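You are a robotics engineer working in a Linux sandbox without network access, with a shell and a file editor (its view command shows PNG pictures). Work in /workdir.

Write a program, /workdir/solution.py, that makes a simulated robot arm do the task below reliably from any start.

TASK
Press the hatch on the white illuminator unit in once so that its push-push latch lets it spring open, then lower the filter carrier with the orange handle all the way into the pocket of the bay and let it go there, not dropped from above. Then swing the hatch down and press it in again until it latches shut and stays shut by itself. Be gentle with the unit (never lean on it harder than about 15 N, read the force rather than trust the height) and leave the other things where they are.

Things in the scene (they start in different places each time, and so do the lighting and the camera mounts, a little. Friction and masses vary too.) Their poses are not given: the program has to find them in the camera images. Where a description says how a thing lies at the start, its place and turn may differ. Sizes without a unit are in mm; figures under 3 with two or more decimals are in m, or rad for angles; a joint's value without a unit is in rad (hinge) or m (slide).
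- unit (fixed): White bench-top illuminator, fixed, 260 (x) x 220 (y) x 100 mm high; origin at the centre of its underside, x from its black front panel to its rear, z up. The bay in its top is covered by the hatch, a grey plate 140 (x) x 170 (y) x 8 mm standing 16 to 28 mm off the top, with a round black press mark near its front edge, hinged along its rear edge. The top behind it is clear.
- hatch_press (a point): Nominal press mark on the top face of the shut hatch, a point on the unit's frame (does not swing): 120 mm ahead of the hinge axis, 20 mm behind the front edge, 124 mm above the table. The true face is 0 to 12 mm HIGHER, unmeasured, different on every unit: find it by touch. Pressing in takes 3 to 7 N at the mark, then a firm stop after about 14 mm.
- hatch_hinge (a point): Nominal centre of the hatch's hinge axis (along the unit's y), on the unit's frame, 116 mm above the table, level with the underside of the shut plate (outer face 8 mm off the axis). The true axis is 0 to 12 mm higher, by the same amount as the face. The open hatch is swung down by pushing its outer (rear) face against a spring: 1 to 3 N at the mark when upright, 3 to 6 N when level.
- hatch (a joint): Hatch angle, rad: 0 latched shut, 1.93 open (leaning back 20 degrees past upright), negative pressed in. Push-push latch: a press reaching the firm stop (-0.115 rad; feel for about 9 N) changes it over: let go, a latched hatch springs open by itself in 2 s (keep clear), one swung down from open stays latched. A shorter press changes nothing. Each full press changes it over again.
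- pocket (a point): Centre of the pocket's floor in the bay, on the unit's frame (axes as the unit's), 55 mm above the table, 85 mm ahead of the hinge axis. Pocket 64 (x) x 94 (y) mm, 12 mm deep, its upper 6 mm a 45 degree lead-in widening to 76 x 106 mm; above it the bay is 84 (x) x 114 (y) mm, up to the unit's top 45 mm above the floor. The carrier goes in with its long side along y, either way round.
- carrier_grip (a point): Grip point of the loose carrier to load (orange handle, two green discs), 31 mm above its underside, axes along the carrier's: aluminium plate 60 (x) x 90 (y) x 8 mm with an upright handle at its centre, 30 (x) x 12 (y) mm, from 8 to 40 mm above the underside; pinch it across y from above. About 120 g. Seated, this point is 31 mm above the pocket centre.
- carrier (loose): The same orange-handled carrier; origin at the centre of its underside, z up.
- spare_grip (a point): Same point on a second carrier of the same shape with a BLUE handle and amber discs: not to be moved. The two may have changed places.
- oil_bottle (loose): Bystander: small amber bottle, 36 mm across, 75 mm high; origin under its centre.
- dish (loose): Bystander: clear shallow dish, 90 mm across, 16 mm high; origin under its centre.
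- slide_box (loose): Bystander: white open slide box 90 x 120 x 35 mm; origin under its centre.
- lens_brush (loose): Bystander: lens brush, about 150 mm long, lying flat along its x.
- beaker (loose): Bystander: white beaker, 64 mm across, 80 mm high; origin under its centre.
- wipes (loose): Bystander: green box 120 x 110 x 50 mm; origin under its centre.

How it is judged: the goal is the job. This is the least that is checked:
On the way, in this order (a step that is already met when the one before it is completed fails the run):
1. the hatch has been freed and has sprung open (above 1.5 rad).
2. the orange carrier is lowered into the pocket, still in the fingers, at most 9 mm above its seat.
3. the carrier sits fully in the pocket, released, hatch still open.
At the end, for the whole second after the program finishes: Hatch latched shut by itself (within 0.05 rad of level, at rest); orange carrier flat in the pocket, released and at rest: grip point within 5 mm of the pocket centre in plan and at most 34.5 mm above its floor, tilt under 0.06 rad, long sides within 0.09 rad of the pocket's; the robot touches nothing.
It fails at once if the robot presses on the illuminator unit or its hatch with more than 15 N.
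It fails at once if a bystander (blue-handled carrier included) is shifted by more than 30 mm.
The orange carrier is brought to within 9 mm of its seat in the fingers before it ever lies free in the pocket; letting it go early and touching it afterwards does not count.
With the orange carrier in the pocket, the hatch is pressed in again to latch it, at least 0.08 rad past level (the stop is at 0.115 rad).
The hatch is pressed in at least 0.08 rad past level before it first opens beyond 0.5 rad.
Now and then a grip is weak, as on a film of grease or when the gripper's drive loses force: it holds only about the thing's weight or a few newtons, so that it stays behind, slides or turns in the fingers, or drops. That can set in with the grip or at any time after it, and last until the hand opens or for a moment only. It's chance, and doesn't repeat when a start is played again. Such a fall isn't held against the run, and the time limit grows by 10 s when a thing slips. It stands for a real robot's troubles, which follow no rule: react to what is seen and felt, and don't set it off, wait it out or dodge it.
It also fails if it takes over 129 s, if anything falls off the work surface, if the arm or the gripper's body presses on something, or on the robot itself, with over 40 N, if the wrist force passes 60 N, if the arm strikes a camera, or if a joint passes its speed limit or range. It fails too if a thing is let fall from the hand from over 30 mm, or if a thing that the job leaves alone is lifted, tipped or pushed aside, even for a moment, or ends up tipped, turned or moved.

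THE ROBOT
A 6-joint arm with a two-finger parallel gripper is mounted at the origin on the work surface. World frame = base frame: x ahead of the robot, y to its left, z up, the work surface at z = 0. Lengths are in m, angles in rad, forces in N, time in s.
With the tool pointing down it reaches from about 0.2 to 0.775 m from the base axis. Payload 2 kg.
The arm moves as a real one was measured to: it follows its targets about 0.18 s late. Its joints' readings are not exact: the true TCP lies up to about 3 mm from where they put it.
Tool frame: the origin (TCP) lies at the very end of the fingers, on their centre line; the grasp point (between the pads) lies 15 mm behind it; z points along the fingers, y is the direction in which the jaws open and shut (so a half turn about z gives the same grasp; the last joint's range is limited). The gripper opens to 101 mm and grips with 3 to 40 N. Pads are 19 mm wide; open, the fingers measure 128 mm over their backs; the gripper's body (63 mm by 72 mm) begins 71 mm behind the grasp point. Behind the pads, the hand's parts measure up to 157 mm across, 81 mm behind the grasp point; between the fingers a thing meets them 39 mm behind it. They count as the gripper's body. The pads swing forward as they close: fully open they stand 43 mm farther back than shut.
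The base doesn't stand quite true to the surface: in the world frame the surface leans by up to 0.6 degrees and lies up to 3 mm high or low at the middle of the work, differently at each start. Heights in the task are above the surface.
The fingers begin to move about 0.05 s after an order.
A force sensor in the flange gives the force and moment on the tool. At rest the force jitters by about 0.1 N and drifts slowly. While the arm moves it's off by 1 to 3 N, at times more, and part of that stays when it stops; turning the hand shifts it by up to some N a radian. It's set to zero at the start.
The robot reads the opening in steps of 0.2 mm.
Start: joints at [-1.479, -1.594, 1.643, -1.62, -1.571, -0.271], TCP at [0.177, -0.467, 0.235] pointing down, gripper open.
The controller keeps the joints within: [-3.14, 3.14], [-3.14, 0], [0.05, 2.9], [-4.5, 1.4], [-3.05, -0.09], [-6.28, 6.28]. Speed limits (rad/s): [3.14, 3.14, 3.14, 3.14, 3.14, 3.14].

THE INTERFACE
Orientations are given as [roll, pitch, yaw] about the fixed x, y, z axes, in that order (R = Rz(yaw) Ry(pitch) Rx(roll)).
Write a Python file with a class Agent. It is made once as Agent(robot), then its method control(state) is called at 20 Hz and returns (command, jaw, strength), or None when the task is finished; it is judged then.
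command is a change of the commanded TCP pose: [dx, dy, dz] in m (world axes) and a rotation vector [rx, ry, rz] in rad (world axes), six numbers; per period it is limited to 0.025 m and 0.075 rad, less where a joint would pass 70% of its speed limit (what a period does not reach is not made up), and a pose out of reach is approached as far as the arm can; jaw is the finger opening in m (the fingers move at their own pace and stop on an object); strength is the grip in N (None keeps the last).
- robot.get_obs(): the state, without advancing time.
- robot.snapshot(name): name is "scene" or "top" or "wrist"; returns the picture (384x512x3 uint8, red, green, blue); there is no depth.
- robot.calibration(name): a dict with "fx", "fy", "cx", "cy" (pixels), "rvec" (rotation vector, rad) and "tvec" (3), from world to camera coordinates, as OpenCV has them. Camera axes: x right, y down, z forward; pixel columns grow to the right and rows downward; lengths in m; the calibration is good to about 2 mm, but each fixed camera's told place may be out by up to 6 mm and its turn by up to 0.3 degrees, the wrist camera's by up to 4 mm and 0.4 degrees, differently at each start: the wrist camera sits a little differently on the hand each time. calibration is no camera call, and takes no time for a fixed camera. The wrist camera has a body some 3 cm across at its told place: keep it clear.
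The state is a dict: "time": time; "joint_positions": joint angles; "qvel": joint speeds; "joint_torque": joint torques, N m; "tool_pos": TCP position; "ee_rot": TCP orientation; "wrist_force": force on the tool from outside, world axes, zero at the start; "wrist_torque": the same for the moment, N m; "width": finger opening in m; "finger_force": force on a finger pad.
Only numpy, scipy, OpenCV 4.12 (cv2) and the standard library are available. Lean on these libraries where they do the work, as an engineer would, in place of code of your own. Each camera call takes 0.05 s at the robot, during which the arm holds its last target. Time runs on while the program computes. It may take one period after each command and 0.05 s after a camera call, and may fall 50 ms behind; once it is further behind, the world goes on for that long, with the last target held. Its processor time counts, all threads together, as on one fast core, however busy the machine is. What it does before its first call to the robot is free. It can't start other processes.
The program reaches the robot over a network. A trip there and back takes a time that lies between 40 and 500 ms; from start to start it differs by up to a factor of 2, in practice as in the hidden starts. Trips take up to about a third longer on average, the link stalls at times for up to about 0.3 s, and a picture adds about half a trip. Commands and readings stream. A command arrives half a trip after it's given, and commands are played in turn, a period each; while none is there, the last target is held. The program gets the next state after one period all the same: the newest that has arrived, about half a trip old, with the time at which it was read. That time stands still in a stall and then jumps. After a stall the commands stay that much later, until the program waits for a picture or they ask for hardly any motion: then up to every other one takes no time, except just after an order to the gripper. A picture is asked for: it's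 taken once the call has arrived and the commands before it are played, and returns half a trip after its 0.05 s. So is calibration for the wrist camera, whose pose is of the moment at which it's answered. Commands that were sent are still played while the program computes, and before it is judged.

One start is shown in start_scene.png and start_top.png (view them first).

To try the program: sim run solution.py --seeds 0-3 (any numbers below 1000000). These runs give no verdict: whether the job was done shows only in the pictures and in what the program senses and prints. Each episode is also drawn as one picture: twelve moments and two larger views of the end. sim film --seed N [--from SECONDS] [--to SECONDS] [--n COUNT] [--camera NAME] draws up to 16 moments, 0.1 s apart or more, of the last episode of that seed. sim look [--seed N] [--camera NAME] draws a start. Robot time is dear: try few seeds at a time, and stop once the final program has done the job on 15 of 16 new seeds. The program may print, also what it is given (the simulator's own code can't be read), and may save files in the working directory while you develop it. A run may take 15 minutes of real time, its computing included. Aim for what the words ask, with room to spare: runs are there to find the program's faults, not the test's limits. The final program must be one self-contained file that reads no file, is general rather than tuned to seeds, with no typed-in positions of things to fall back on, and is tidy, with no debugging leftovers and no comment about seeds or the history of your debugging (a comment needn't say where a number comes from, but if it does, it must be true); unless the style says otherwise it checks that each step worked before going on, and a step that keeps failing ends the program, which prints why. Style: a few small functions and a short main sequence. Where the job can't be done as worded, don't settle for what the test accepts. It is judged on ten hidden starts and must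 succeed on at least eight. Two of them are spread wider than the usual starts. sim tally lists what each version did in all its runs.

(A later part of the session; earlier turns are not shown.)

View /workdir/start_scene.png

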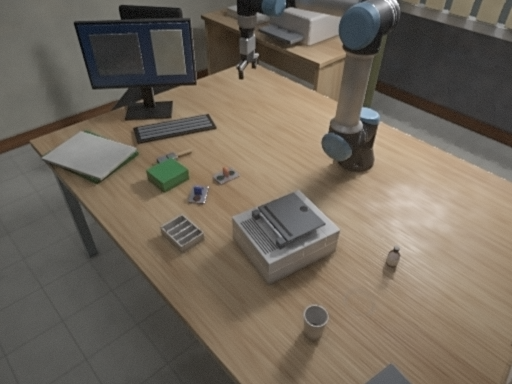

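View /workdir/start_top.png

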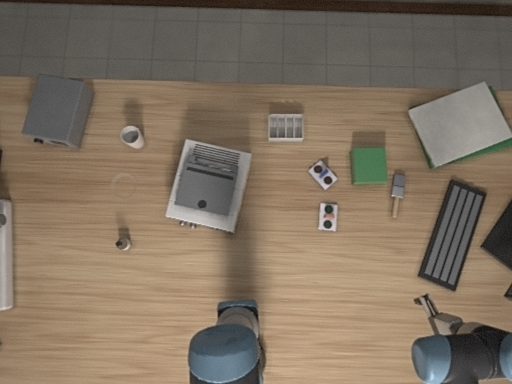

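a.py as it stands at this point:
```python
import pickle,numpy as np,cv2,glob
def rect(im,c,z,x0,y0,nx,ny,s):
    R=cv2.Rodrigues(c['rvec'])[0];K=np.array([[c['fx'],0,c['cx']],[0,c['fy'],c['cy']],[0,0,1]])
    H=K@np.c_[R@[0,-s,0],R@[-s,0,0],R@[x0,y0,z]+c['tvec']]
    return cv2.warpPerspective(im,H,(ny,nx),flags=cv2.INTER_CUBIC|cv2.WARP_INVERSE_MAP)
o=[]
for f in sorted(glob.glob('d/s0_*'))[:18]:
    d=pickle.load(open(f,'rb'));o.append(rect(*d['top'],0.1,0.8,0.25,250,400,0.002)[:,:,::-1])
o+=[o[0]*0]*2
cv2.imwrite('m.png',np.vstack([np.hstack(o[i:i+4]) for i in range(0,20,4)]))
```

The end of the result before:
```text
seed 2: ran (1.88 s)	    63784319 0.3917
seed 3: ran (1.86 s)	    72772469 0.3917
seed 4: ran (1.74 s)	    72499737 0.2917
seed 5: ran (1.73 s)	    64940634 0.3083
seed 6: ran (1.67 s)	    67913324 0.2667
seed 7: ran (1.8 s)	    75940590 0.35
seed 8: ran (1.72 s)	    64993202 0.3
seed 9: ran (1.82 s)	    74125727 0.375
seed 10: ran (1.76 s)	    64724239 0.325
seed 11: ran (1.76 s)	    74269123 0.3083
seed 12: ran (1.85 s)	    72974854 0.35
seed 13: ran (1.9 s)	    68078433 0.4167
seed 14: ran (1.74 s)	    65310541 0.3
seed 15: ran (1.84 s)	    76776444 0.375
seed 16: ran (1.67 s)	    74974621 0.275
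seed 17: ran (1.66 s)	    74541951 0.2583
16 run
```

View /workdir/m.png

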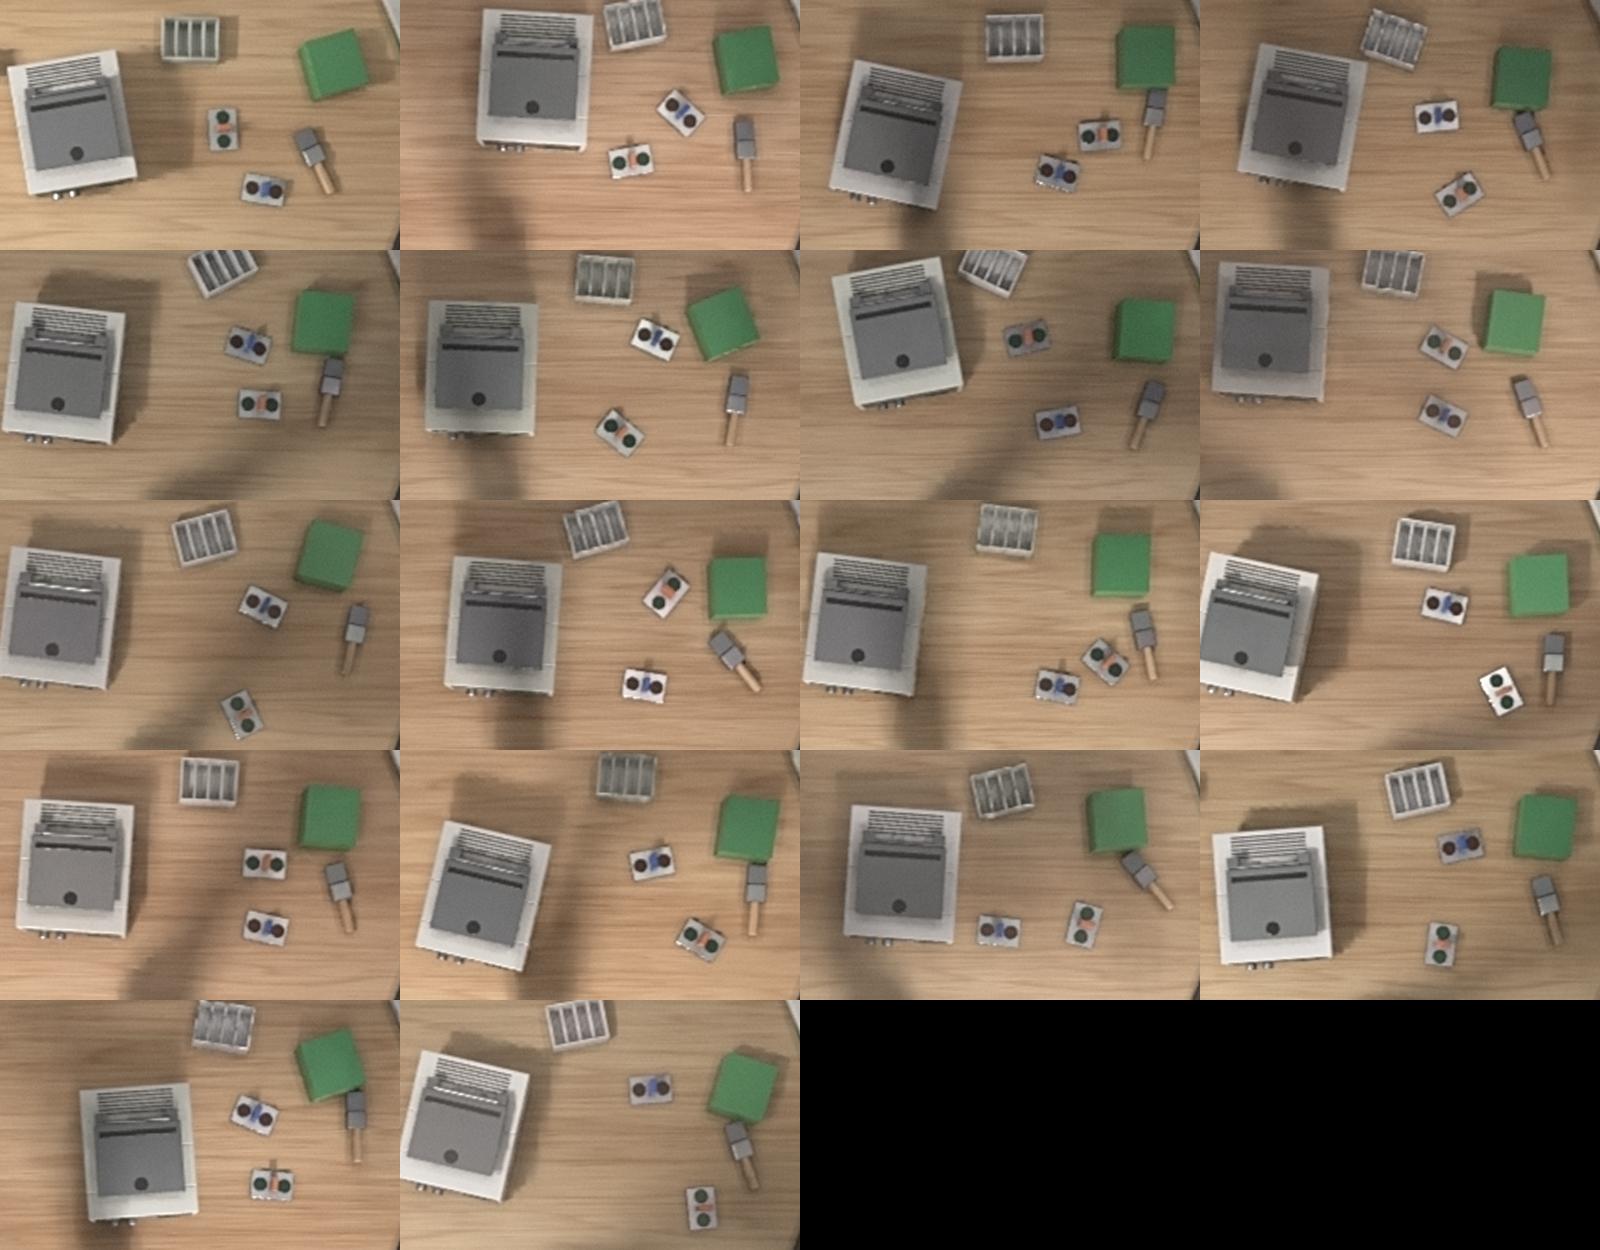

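```bash
cd /workdir; cat > vis.py <<'E'
import numpy as np, cv2
from scipy.spatial.transform import Rotation
def rot2(a):
    return np.array([[np.cos(a), -np.sin(a)], [np.sin(a), np.cos(a)]])
class View:
    def __init__(self, image, cal, R=None, C=None):
        self.image=image
        self.K = np.array([[cal["fx"], 0, cal["cx"]], [0, cal["fy"], cal["cy"]], [0, 0, 1]])
        self.R = cv2.Rodrigues(np.asarray(cal["rvec"], float))[0] if R is None else R
        self.C = -self.R.T @ cal["tvec"] if C is None else C
    def project(self, pts):
        p = (np.asarray(pts) - self.C) @ self.R.T @ self.K.T
        return p[..., :2] / p[..., 2:]
    def plan(self, centre, half, step, yaw=0.):
        n=2*int(round(half/step))+1
        ex=np.array([np.cos(yaw),np.sin(yaw),0]);ey=np.array([-ex[1],ex[0],0])
        corner=np.asarray(centre)-(ex+ey)*step*(n//2)
        H=self.K@self.R@np.c_[ex*step,ey*step,corner-self.C]
        return cv2.warpPerspective(self.image,H,(n,n),flags=cv2.INTER_LINEAR|cv2.WARP_INVERSE_MAP,borderMode=cv2.BORDER_REPLICATE)
def features(rgb):
    r,g,b=cv2.split(np.log(rgb.astype(np.float32)+15))
    return cv2.merge([(r+g+b)/3,2*(g-r)])
WOOD=(170,135,105)
def paint(shapes,half,step,yaw):
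    n=int(round(half/step))
    k=3
    ax=(np.arange((2*n+1)*k)-((2*n+1)*k-1)/2)*step/k
    X,Y=np.meshgrid(ax,ax)
    x=np.cos(yaw)*X+np.sin(yaw)*Y;y=-np.sin(yaw)*X+np.cos(yaw)*Y
    im=np.empty(X.shape+(3,),np.uint8);im[:]=WOOD
    for col,cx,cy,*size in shapes:
        m=np.hypot(x-cx,y-cy)<size[0] if len(size)==1 else (abs(x-cx)<size[0])&(abs(y-cy)<size[1])
        im[m]=col
    return cv2.resize(im,(2*n+1,)*2,interpolation=cv2.INTER_AREA)
UNIT=[((200,200,195),.015,0,.13,.11),((110,110,110),0,0,.07,.085),((45,45,45),-.05,0,.014),((45,45,45),.054,0,.005,.072),((120,120,120),.1,0,.03,.07)]
CARRIER=[((170,170,170),0,0,.03,.045),((30,55,40),0,.026,.014),((30,55,40),0,-.026,.014),((210,125,90),0,0,.015,.006)]
def search(view,shapes,size,centre,half,step,yaws):
    plan=features(view.plan(centre,half+size,step))
    best=(-1,)
    for yaw in yaws:
        s=cv2.matchTemplate(plan,features(paint(shapes,size,step,yaw)),cv2.TM_CCOEFF_NORMED)
        _,v,_,at=cv2.minMaxLoc(s)
        if v>best[0]: best=(v,np.array(centre[:2])+(np.array(at)-s.shape[0]//2)*step,yaw)
    return best
def coarse(top):
    s,p,a=search(top,UNIT,.13,(.5,0,.125),.4,.006,np.arange(-np.pi,np.pi,.1))
    u=search(top,UNIT,.13,(*p,.125),.015,.003,a+np.arange(-.1,.11,.02))
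    c=search(top,CARRIER,.045,(.45,0,.01),.55,.004,np.arange(0,np.pi,np.pi/16))
    return u,c
E
cat > a.py <<'E'
import pickle,glob,time
from vis import *
cv2.setNumThreads(1)
for f in sorted(glob.glob('d/s0_*')):
    d=pickle.load(open(f,'rb'));t=time.time()
    u,c=coarse(View(*d['top']))
    print(np.round(np.r_[u],3),np.round(np.r_[c],3),round(time.time()-t,2))
E
python3 a.py
```

```text
[0.721 0.539 0.102 0.158] [ 0.832  0.558 -0.208  1.571] 0.87
[ 0.83   0.626 -0.018 -0.062] [ 0.84   0.49  -0.224  0.196] 0.77
[ 0.814  0.512  0.063 -0.222] [ 0.762  0.546 -0.376  0.   ] 0.74
[ 0.827  0.548  0.048 -0.182] [ 0.766  0.414 -0.288  0.589] 0.8
[ 0.765  0.536  0.123 -0.122] [ 0.818  0.506 -0.288  0.   ] 0.96
[ 0.776  0.548  0.087 -0.042] [ 0.809  0.438 -0.204  2.356] 1.06
[0.784 0.62  0.054 0.178] [ 0.809  0.646 -0.22   0.196] 1.03
[ 0.809  0.623  0.108 -0.062] [ 0.779  0.626 -0.252  2.553] 1.05
[ 0.792  0.545  0.135 -0.122] [ 0.779  0.374 -0.248  1.963] 1.02
[ 0.831  0.533  0.045 -0.082] [ 0.751  0.638 -0.3    0.982] 0.93
[ 0.754  0.533  0.12  -0.122] [ 0.802  0.486 -0.388  2.356] 0.87
[ 0.752  0.527  0.15  -0.222] [ 0.744  0.426 -0.38   1.963] 0.81
[ 0.775  0.548  0.102 -0.062] [ 0.757  0.59  -0.3    0.   ] 0.84
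[ 0.82   0.488  0.087 -0.242] [ 0.801  0.426 -0.376  2.553] 0.87
[ 0.798  0.533  0.045 -0.062] [ 0.806  0.458 -0.34   1.374] 0.97
[0.731 0.491 0.102 0.078] [ 0.862  0.418 -0.248  1.374] 1.19
[ 0.775  0.479 -0.03   0.078] [ 0.771  0.438 -0.312  2.945] 1.18
[ 0.772  0.53   0.129 -0.242] [ 0.765  0.39  -0.38   1.767] 1.11
```

```bash
cd /workdir; cat vis.py > probe1.py; cat >> probe1.py <<'E'
import pickle
def down(yaw): return Rotation.from_euler('xyz',[np.pi,0,yaw])
class Agent:
    def __init__(s, robot):
        s.r=robot; s.g=None; s.log=[]; s.pics={}; s.jaw=0.1; s.f=20; s.tag=''
    def control(s, st):
        s.st=st
        if s.g is None:
            s.p=st['tool_pos'].copy(); s.yaw=st['ee_rot'][2]; s.g=s.main()
        try: c=next(s.g)
        except StopIteration:
            pickle.dump((s.log,s.pics),open(f'/workdir/d/p1_{s.k}.pkl','wb')); return None
        s.log.append((s.tag,st,s.p.copy(),s.yaw))
        return c,s.jaw,s.f
    def step(s,p,yaw=None):
        yaw=s.yaw if yaw is None else yaw
        c=np.r_[np.array(p)-s.p,0,0,yaw-s.yaw]; s.p=np.array(p,float); s.yaw=yaw
        yield c
    def wait(s,t):
        for i in range(int(t*20)): yield np.zeros(6)
    def move(s,p,yaw=None,v=.25):
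        yaw=s.yaw if yaw is None else yaw
        p0,y0=s.p.copy(),s.yaw;p=np.array(p)
        n=int(20*max(np.linalg.norm(p-p0)/v,abs(yaw-y0)/.85,.4))
        for i in range(1,n+1):
            u=(1-np.cos(np.pi*i/n))/2
            yield from s.step(p0+u*(p-p0),y0+u*(yaw-y0))
    def pic(s,name,cam='wrist'):
        yield from s.wait(1)
        im=s.r.snapshot(cam);st=s.r.get_obs();s.pics[name]=(im,s.r.calibration(cam),st)
        print(name,st['time'],st['tool_pos']-s.p,st['wrist_force'])
    def main(s):
        im=s.r.snapshot('top');s.k=int(im.sum());print(s.k)
        u,c=coarse(View(im,s.r.calibration('top')));print(u,c);s.pics['uc']=(u,c)
        a=u[2];ex=np.array([np.cos(a),np.sin(a),0]);Z=np.array([0,0,1.]);H=np.r_[u[1],0]+.07*ex
        s.jaw=.06
        yield from s.move([*(H-.05*ex)[:2],.27],a-np.pi)
        yield from s.pic('shut_hi')
        yield from s.move(H-.05*ex+.19*Z)
        yield from s.pic('shut_lo')
        s.jaw=0
        yield from s.move(H-.12*ex+.15*Z)
        yield from s.pic('mark')
        s.tag='press';f0=s.st['wrist_force'].copy()
        while (s.st['wrist_force']-f0)[2]<2 and s.p[2]>.11: yield from s.step(s.p-Z*.0004)
        zc=s.st['tool_pos'][2];print('contact',zc)
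        while (s.st['wrist_force']-f0)[2]<9 and s.p[2]>zc-.02: yield from s.step(s.p-Z*(.0002 if s.p[2]>zc-.01 else .00006))
        yield from s.wait(1)
        s.tag='off'
        yield from s.move(s.p+.02*Z,v=.05)
        yield from s.move(s.p+.03*Z-.06*ex,v=.1)
        s.jaw=.06
        yield from s.wait(1.5)
        yield from s.pic('open_top','top')
        yield from s.move(H-.085*ex+.2*Z)
        yield from s.pic('open1')
        yield from s.move(H-.05*ex+.2*Z)
        yield from s.pic('open2')
        yield from s.move(H-.085*ex+.13*Z)
        yield from s.pic('open3')
        yield from s.move(H-.1*ex+.2*Z)
        ca=s.yaw+(c[2]-s.yaw+np.pi/2)%np.pi-np.pi/2
        yield from s.move([*c[1],.2],ca)
        yield from s.move([*c[1],.1])
        yield from s.pic('car1')
        yield from s.move([*c[1],.06])
        yield from s.pic('car2')
        s.tag='grip'
        yield from s.move([*c[1],.018],v=.05)
        yield from s.pic('car3')
        s.jaw=0
        yield from s.pic('car4')
        yield from s.move([*c[1],.04],v=.05)
        yield from s.pic('car5')
        yield from s.move([*c[1],.18])
        yield from s.move(H-.085*ex+.18*Z,a-np.pi)
        yield from s.move(H-.085*ex+.13*Z)
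        yield from s.pic('car6')
E
sim run probe1.py --seeds 0
```

```text
seed 0: ran (46.28 s, 0.34 s of it while the program computed)
  peaks (forces smoothed over 0.04 s; joint_speed as a share of its limit): {'wrist_N': 12.42, 'joint_speed': 0.66}
  printed:
    78883805
    (0.829889714717865, array([ 0.626, -0.018]), np.float64(-0.06159265358979035)) (0.8396435976028442, array([ 0.49 , -0.224]), np.float64(0.19634954084936207))
    shut_hi 4.8583 [ 4.57800665e-06 -4.72243307e-06 -3.37746009e-06] [  5.24026986 -14.60602483  -0.34869384]
    shut_lo 7.1417 [ 2.87159867e-06 -1.88641776e-07  3.36715274e-06] [  6.11957116 -14.62549503   0.12707071]
    mark 9.45 [2.90910875e-06 1.70654414e-06 2.86866096e-06] [  6.05760495 -14.83189176  -0.25279253]
    contact 0.13954408359947273
    open_top 21.1833 [ 8.99453698e-06 -5.43988619e-07  6.43705601e-06] [  6.5163013  -14.89121965  -0.6331778 ]
    open1 23.175 [ 6.62246962e-06 -3.03307353e-06  1.05602633e-05] [  5.63210888 -14.35376208  -0.30852608]
    open2 25.4833 [ 4.20801029e-06 -4.63242507e-06 -7.73976987e-06] [  4.64237578 -13.97784584   0.04679472]
    open3 27.8083 [ 6.05540000e-06  1.24035465e-06 -1.09250500e-07] [  6.37351471 -14.61265009  -0.21690708]
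    car1 31.4083 [2.57815564e-06 1.94483418e-07 1.67430800e-06] [  6.95617092 -12.55909956   0.96935413]
    car2 33.7167 [-1.32148895e-06 -4.70547529e-06 -1.01195009e-06] [  6.40819996 -12.36629861   0.79950579]
    car3 36.4417 [1.13965921e-05 3.35605651e-06 4.44083390e-06] [  6.83827834 -13.18129426   0.04421728]
    car4 38.3417 [ 0.00016903 -0.00013512  0.00021854] [  7.30565657 -14.03960503   2.66876995]
    car5 40.6833 [-9.07961030e-05  8.08690470e-05 -1.33431529e-04] [  7.1082654  -12.28762727  -1.67462559]
    car6 44.4917 [-9.90119948e-05  2.38219423e-05 -1.69283293e-04] [  5.40253521 -14.83161222  -1.37448715]
seed 0 drawn, picture: /workdir/pics/film_19_0.png
1 run
```

```bash
cd /workdir; cat > a.py <<'E'
import pickle,glob,time
from vis import *
np.set_printoptions(precision=2,suppress=True,linewidth=150)
log,pics=pickle.load(open('d/p1_78883805.pkl','rb'))
o=[v[0][:,:,::-1] for k,v in pics.items() if k!='uc'];print(list(pics))
cv2.imwrite('m.png',np.vstack([np.hstack(o[i:i+3]) for i in (0,3,6)]))
cv2.imwrite('m2.png',cv2.resize(np.vstack([np.hstack(o[i:i+2]) for i in (9,11)]),None,fx=1.5,fy=1.5))
f0=None
for i,(tag,st,p,y) in enumerate(log):
    if tag in('press','off') and st['time']<20:
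        if f0 is None:f0=st['wrist_force']
        if i%2==0: print(tag,round(st['time'],2),round(p[2]*1e3,2),st['tool_pos']*1e3,st['wrist_force']-f0)
for i,(tag,st,p,y) in enumerate(log):
    if tag=='grip' and 36<st['time']<40.5 and i%2: print(round(st['time'],2),st['tool_pos']*1e3,st['wrist_force'],st['width'],st['finger_force'])
E
python3 a.py
```

View /workdir/m.png

View /workdir/m2.png

```text
['uc', 'shut_hi', 'shut_lo', 'mark', 'open_top', 'open1', 'open2', 'open3', 'car1', 'car2', 'car3', 'car4', 'car5', 'car6']
press 9.84 149.2 [576.1  -14.92 150.01] [-0.05 -0.31  0.11]
press 9.93 148.4 [576.11 -14.92 150.02] [-0.24 -0.12 -0.05]
press 10.03 147.6 [576.1  -14.92 150.  ] [-0.11 -0.18 -0.21]
press 10.14 146.8 [576.1  -14.92 150.  ] [-0.25 -0.1   0.14]
press 10.23 146.0 [576.11 -14.92 149.93] [-0.16 -0.29  0.09]
press 10.34 145.2 [576.11 -14.93 149.41] [-0.12 -0.44  0.19]
press 10.44 144.4 [576.1  -14.93 148.73] [-0.23  0.27  0.26]
press 10.54 143.6 [576.11 -14.92 148.  ] [-0.18  0.12  0.19]
press 10.64 142.8 [576.1  -14.93 147.24] [-0.02 -0.48  0.3 ]
press 10.74 142.0 [576.1  -14.92 146.44] [-0.08 -0.07  0.64]
press 10.83 141.2 [576.1  -14.92 145.77] [-0.43 -0.05  0.83]
press 10.92 140.4 [576.11 -14.92 145.15] [-0.15  0.23  0.43]
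press 11.04 139.6 [576.11 -14.92 144.18] [-0.19 -0.03  0.07]
press 11.14 138.8 [576.1  -14.92 143.37] [-1.02 -0.32  0.08]
press 11.24 138.0 [576.1  -14.93 142.57] [-0.81 -0.26 -0.62]
press 11.33 137.2 [576.1  -14.89 141.86] [-1.57  0.15  0.06]
press 11.44 136.4 [576.07 -14.91 140.99] [-1.48  0.03  0.3 ]
press 11.53 135.6 [576.04 -14.85 140.28] [-1.84  0.53  1.31]
press 11.62 135.0 [576.   -14.85 139.54] [-2.39  0.89  2.01]
press 11.74 134.6 [575.97 -14.84 138.63] [-2.11  0.19  2.18]
press 11.84 134.2 [575.96 -14.81 137.84] [-2.51  0.47  2.36]
press 11.93 133.8 [575.94 -14.82 137.12] [-1.97  0.97  2.85]
press 12.04 133.4 [575.93 -14.8  136.28] [-3.03  0.62  2.81]
press 12.12 133.0 [575.91 -14.79 135.68] [-2.88  0.88  3.34]
press 12.22 132.6 [575.9  -14.78 135.17] [-3.53  1.32  3.36]
press 12.34 132.2 [575.9  -14.78 134.67] [-3.92  1.61  3.82]
press 12.43 131.8 [575.89 -14.77 134.32] [-4.14  1.67  3.58]
press 12.53 131.4 [575.89 -14.75 133.88] [-3.75  1.86  4.06]
press 12.63 131.0 [575.88 -14.75 133.48] [-4.05  1.79  4.31]
press 12.74 130.6 [575.88 -14.75 133.06] [-3.82  1.74  4.35]
press 12.84 130.2 [575.88 -14.75 132.65] [-3.65  1.8   4.39]
press 12.93 129.8 [575.87 -14.74 132.32] [-3.73  1.43  4.28]
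press 13.04 129.4 [575.87 -14.73 131.86] [-3.58  1.31  4.63]
press 13.14 129.28 [575.87 -14.73 131.44] [-3.58  1.28  4.63]
press 13.24 129.16 [575.88 -14.71 131.06] [-4.01  1.29  4.44]
press 13.34 129.04 [575.88 -14.72 130.66] [-4.59  1.24  4.57]
press 13.43 128.92 [575.88 -14.72 130.29] [-5.    1.63  4.63]
press 13.54 128.8 [575.88 -14.71 129.87] [-4.88  1.92  4.42]
press 13.64 128.68 [575.89 -14.7  129.6 ] [-4.46  1.12  3.93]
press 13.72 128.56 [575.88 -14.71 129.43] [-4.45  1.28  3.88]
press 13.82 128.44 [575.89 -14.71 129.29] [-3.85  1.32  3.75]
press 13.94 128.32 [575.89 -14.7  129.15] [-4.98  1.81  5.28]
press 14.04 128.2 [575.91 -14.75 129.21] [-5.6   1.76  6.43]
press 14.1 128.08 [575.89 -14.69 129.07] [-4.96  2.34  5.44]
press 14.24 127.96 [575.9  -14.72 128.9 ] [-5.74  2.13  7.48]
press 14.34 127.84 [575.9  -14.72 128.8 ] [-5.17  1.63  5.59]
press 14.44 127.72 [575.9  -14.69 128.65] [-5.15  1.76  6.35]
press 14.5 127.6 [575.9  -14.72 128.62] [-5.44  1.75  6.81]
press 14.63 127.48 [575.89 -14.69 128.42] [-5.09  1.25  5.72]
press 14.72 127.36 [575.91 -14.71 128.34] [-5.4   1.69  6.3 ]
press 14.83 127.24 [575.91 -14.7  128.21] [-5.21  1.53  5.87]
press 14.94 127.12 [575.92 -14.7  128.08] [-5.06  1.4   6.09]
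press 15.04 127.0 [575.91 -14.69 127.97] [-5.21  1.65  5.97]
press 15.14 126.88 [575.92 -14.69 127.85] [-5.39  1.69  6.15]
press 15.22 126.76 [575.92 -14.69 127.76] [-5.41  1.59  6.9 ]
press 15.33 126.64 [575.92 -14.68 127.64] [-5.36  1.58  6.91]
press 15.44 126.52 [575.93 -14.7  127.55] [-5.73  1.43  7.11]
press 15.53 126.4 [575.93 -14.68 127.46] [-5.91  1.34  7.19]
press 15.64 126.28 [575.94 -14.69 127.35] [-5.49  1.39  7.55]
press 15.74 126.16 [575.94 -14.69 127.24] [-5.43  1.6   7.93]
press 15.82 126.04 [575.95 -14.69 127.17] [-5.81  1.7   7.89]
press 15.94 125.92 [575.96 -14.7  127.05] [-5.97  2.19  8.39]
press 16.03 125.8 [575.95 -14.7  126.96] [-6.    2.    8.83]
press 16.13 125.8 [575.96 -14.7  126.85] [-6.41  2.15  9.07]
press 16.24 125.8 [575.96 -14.69 126.75] [-6.5   2.1   9.51]
press 16.32 125.8 [575.96 -14.68 126.67] [-6.79  2.28  9.74]
press 16.4 125.8 [575.97 -14.69 126.59] [-7.05  2.05  9.89]
press 16.54 125.8 [575.97 -14.69 126.46] [-6.75  2.23 10.23]
press 16.62 125.8 [575.98 -14.68 126.41] [-6.8   2.38 10.35]
press 16.72 125.8 [575.99 -14.69 126.4 ] [-6.91  2.6  10.52]
press 16.83 125.8 [575.99 -14.68 126.39] [-6.94  2.49 10.27]
press 16.93 125.8 [575.98 -14.7  126.38] [-6.78  2.41 10.39]
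press 17.03 125.8 [575.98 -14.7  126.38] [-6.83  2.35 10.43]
off 17.14 128.73 [575.98 -14.7  126.38] [-6.8   2.54 10.43]
off 17.24 135.8 [575.98 -14.7  126.38] [-6.75  2.48 10.45]
off 17.32 142.87 [575.98 -14.69 126.38] [-6.7   2.28 10.34]
off 17.43 145.8 [575.98 -14.71 126.38] [-6.82  2.29 10.27]
off 17.54 147.52 [575.97 -14.69 126.45] [-6.6   2.31 10.03]
off 17.64 152.28 [575.88 -14.68 127.67] [-5.02  1.78  4.89]
off 17.74 158.99 [575.83 -14.69 131.72] [-5.29  1.72  3.35]
off 17.84 166.12 [575.94 -14.79 137.78] [-3.85  1.73  4.01]
off 17.94 172.03 [576.13 -14.91 142.74] [-0.52  0.28  4.32]
off 18.02 175.36 [575.47 -14.97 145.51] [ 4.67 -0.58  3.32]
off 18.14 175.8 [569.18 -14.62 149.55] [ 3.16 -0.55  2.41]
off 18.24 175.8 [559.1  -14.01 154.82] [ 1.05 -1.13  1.35]
off 18.34 175.8 [546.51 -13.23 161.25] [ 1.59 -0.87  2.08]
off 18.44 175.8 [533.76 -12.4  167.32] [-0.8   0.23  0.53]
off 18.54 175.8 [524.25 -11.77 172.12] [-0.66  0.47  0.73]
off 18.62 175.8 [520.11 -11.49 174.18] [-1.29  0.39 -0.49]
off 18.74 175.8 [517.27 -11.31 175.44] [-0.94 -0.1  -0.32]
off 18.83 175.8 [516.61 -11.26 175.69] [-0.51  0.4  -0.32]
off 18.94 175.8 [516.33 -11.23 175.77] [ 0.31 -0.55 -0.22]
off 19.03 175.8 [516.26 -11.24 175.8 ] [ 0.29 -0.57 -0.48]
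off 19.13 175.8 [516.23 -11.23 175.8 ] [ 0.52 -0.44 -0.49]
off 19.23 175.8 [516.22 -11.23 175.81] [ 0.36 -0.18 -0.31]
off 19.34 175.8 [516.22 -11.23 175.81] [ 0.32 -0.29 -0.58]
off 19.44 175.8 [516.21 -11.23 175.81] [ 0.31 -0.31 -0.57]
off 19.52 175.8 [516.21 -11.23 175.81] [ 0.51 -0.59 -0.58]
off 19.64 175.8 [516.21 -11.23 175.81] [ 0.31 -0.18 -0.4 ]
off 19.72 175.8 [516.22 -11.23 175.81] [ 0.3  -0.32 -0.31]
off 19.82 175.8 [516.21 -11.24 175.81] [ 0.29 -0.32 -0.48]
off 19.93 175.8 [516.21 -11.23 175.8 ] [ 0.34 -0.15 -0.71]
36.83 [ 490.01 -224.01   18.01] [  6.7  -13.08   0.09] 0.06004 0.0
36.94 [ 490.01 -224.     18.01] [  6.97 -13.16   0.07] 0.06004 0.0
37.02 [ 489.99 -224.     18.  ] [  6.82 -13.07   0.02] 0.06004 0.0
37.12 [ 490.01 -224.01   18.01] [  6.79 -13.11   0.03] 0.06004 0.0
37.23 [ 490.   -224.01   18.01] [  6.82 -13.17  -0.05] 0.05396 0.0
37.32 [ 490.   -224.01   18.01] [  6.87 -13.41  -0.06] 0.043320000000000004 0.0
37.44 [ 490.   -224.     18.01] [  6.78 -13.33   0.05] 0.02755 0.0
37.54 [ 490.01 -224.     18.01] [  6.93 -13.45  -0.04] 0.014820000000000002 0.0
37.63 [ 490.17 -224.13   18.22] [  7.46 -14.07   2.52] 0.0114 17.521501779556274
37.73 [ 490.17 -224.13   18.22] [  7.09 -13.81   2.6 ] 0.0114 17.519856691360474
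38.74 [ 490.17 -224.13   18.21] [  7.1  -13.88   2.55] 0.0114 17.51766711473465
38.84 [ 490.17 -224.12   18.21] [  7.2  -13.93   2.56] 0.0114 17.51856654882431
38.95 [ 490.17 -224.13   18.22] [  7.38 -13.84   2.57] 0.0114 17.51813381910324
39.06 [ 490.17 -224.13   18.22] [  7.37 -13.93   2.53] 0.0114 17.518624663352966
39.15 [ 490.14 -224.12   18.27] [  7.41 -13.63   1.26] 0.0114 17.392330169677734
39.25 [ 489.84 -223.86   19.48] [  6.4  -13.18  -2.39] 0.0114 17.178339064121246
39.33 [ 489.82 -223.86   23.1 ] [  6.56 -11.13  -2.06] 0.0114 17.17769980430603
39.46 [ 489.93 -223.94   31.  ] [  6.38 -12.22  -1.63] 0.0114 17.177166044712067
39.55 [ 490.03 -224.01   35.94] [  7.13 -12.13  -2.06] 0.0114 17.17638462781906
39.64 [ 490.02 -224.     38.4 ] [  7.2  -11.73  -1.36] 0.0114 17.176979184150696
39.75 [ 489.96 -223.95   39.43] [  7.02 -12.36  -1.58] 0.0114 17.17748075723648
39.86 [ 489.93 -223.94   39.74] [  6.96 -11.98  -1.46] 0.0114 17.177383303642273
39.96 [ 489.92 -223.93   39.82] [  6.88 -11.87  -1.7 ] 0.0114 17.177411019802094
40.05 [ 489.91 -223.93   39.85] [  6.91 -11.95  -1.75] 0.0114 17.177801728248596
```

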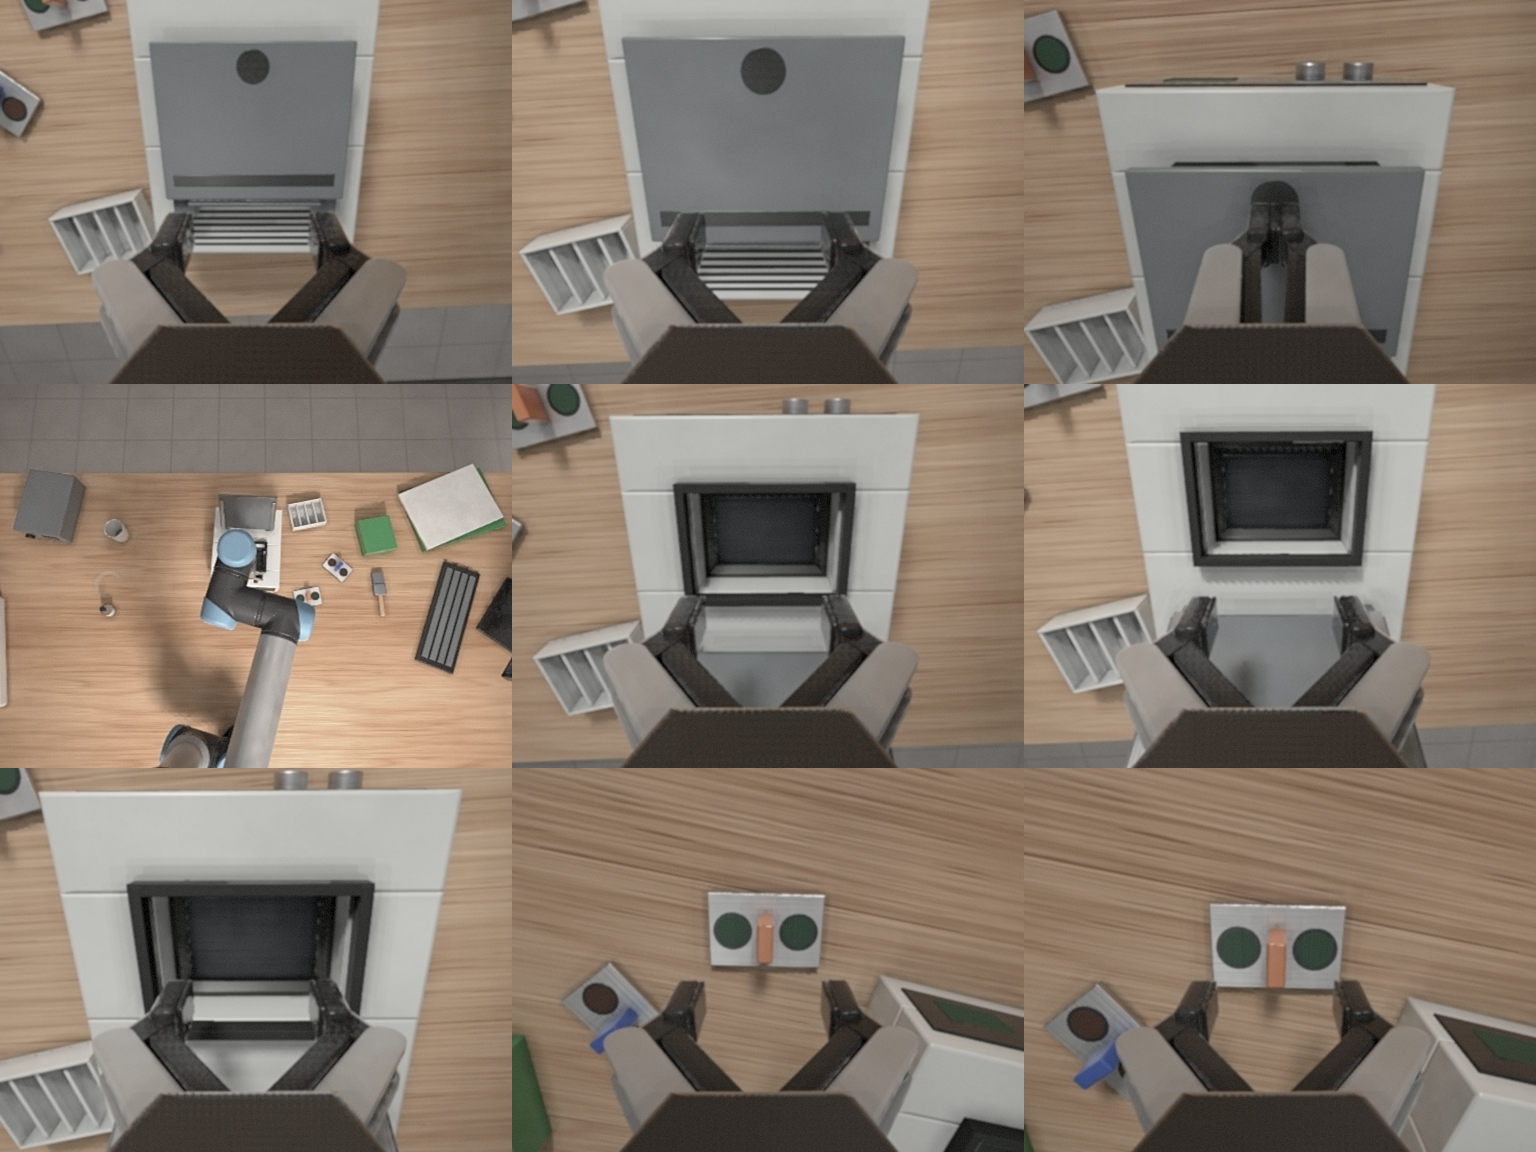

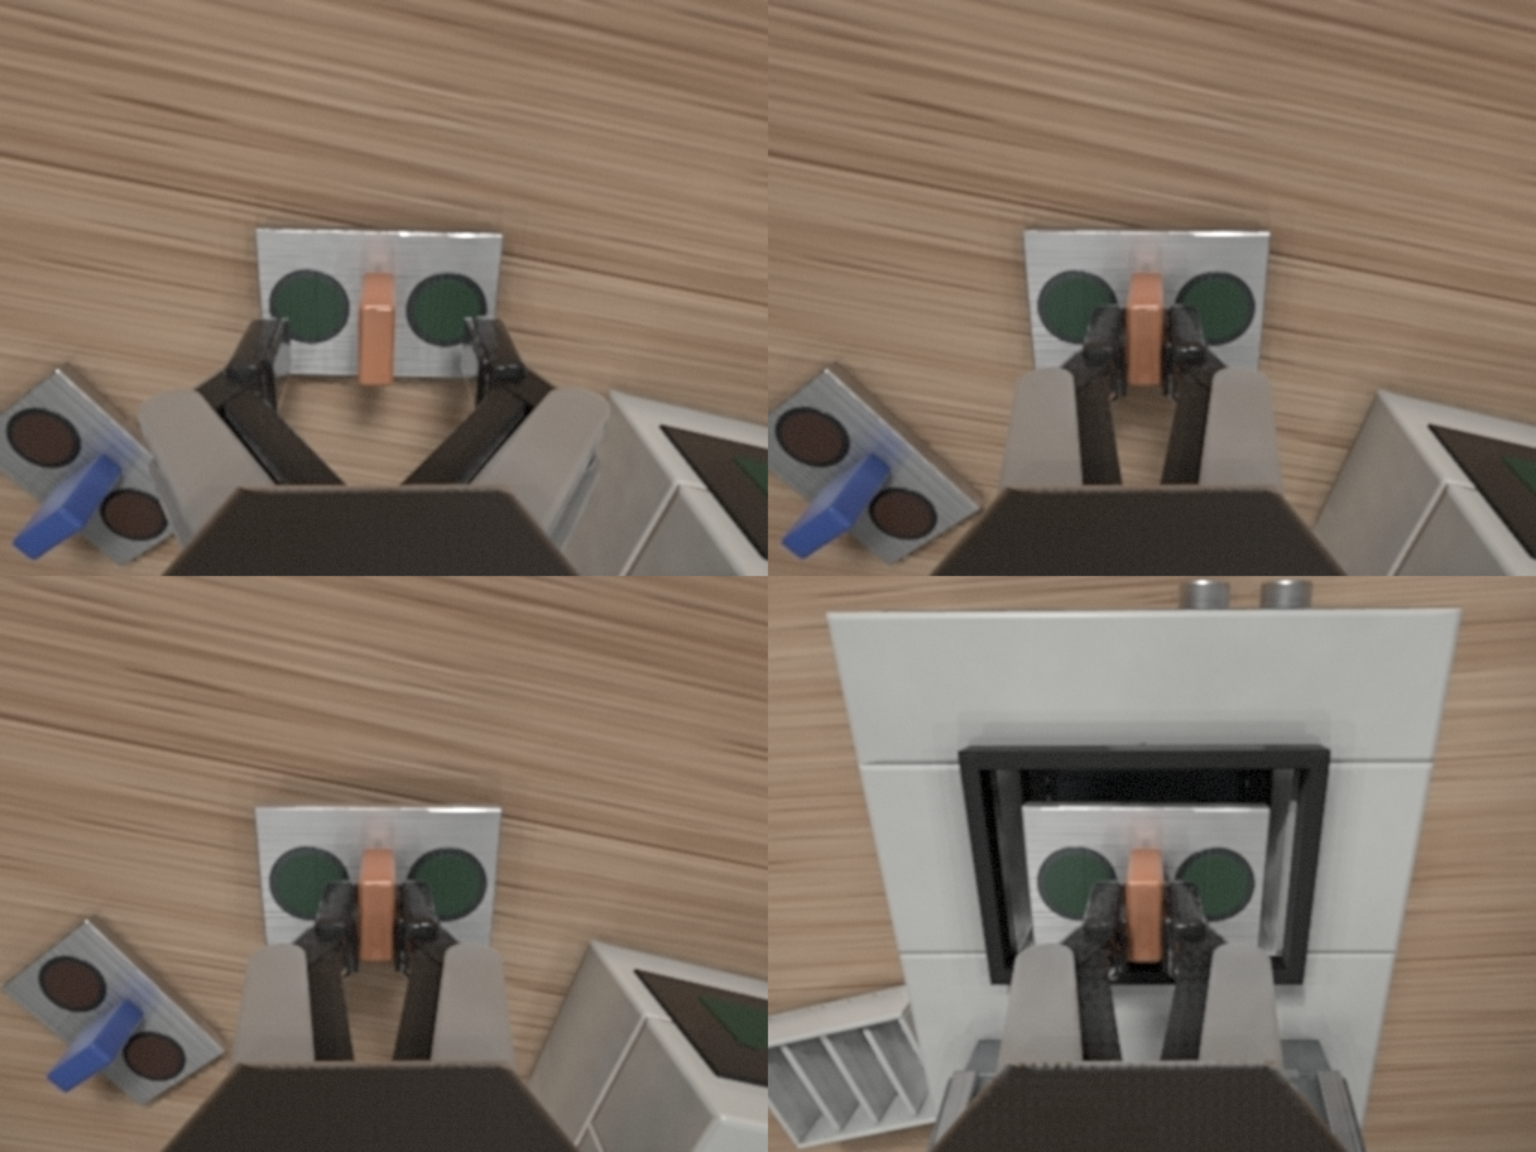

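```bash
cd /workdir; cat > a.py <<'E'
import pickle,glob,time
from vis import *
log,pics=pickle.load(open('d/p1_78883805.pkl','rb'))
u,c=pics['uc'];a=u[2];ex=np.array([np.cos(a),np.sin(a),0]);H=np.r_[u[1],0]+.07*ex
o=[]
for n,z in (('open1',.107),('open2',.107),('open3',.107),('shut_lo',.14)):
    v=View(*pics[n][:2]);o.append(v.plan(H-.085*ex+[0,0,z],.1,.0003,a)[:,:,::-1])
cv2.imwrite('m.png',np.vstack([np.hstack(o[:2]),np.hstack(o[2:])]))
o=[cv2.resize(pics[n][0][y:y+130,170:340,::-1],None,fx=4.5,fy=4.5,interpolation=cv2.INTER_CUBIC) for n,y in (('car1',100),('car2',110),('car3',140),('car5',140))]
cv2.imwrite('m2.png',np.vstack([np.hstack(o[:2]),np.hstack(o[2:])]))
E
python3 a.py
```

View /workdir/m.png

View /workdir/m2.png

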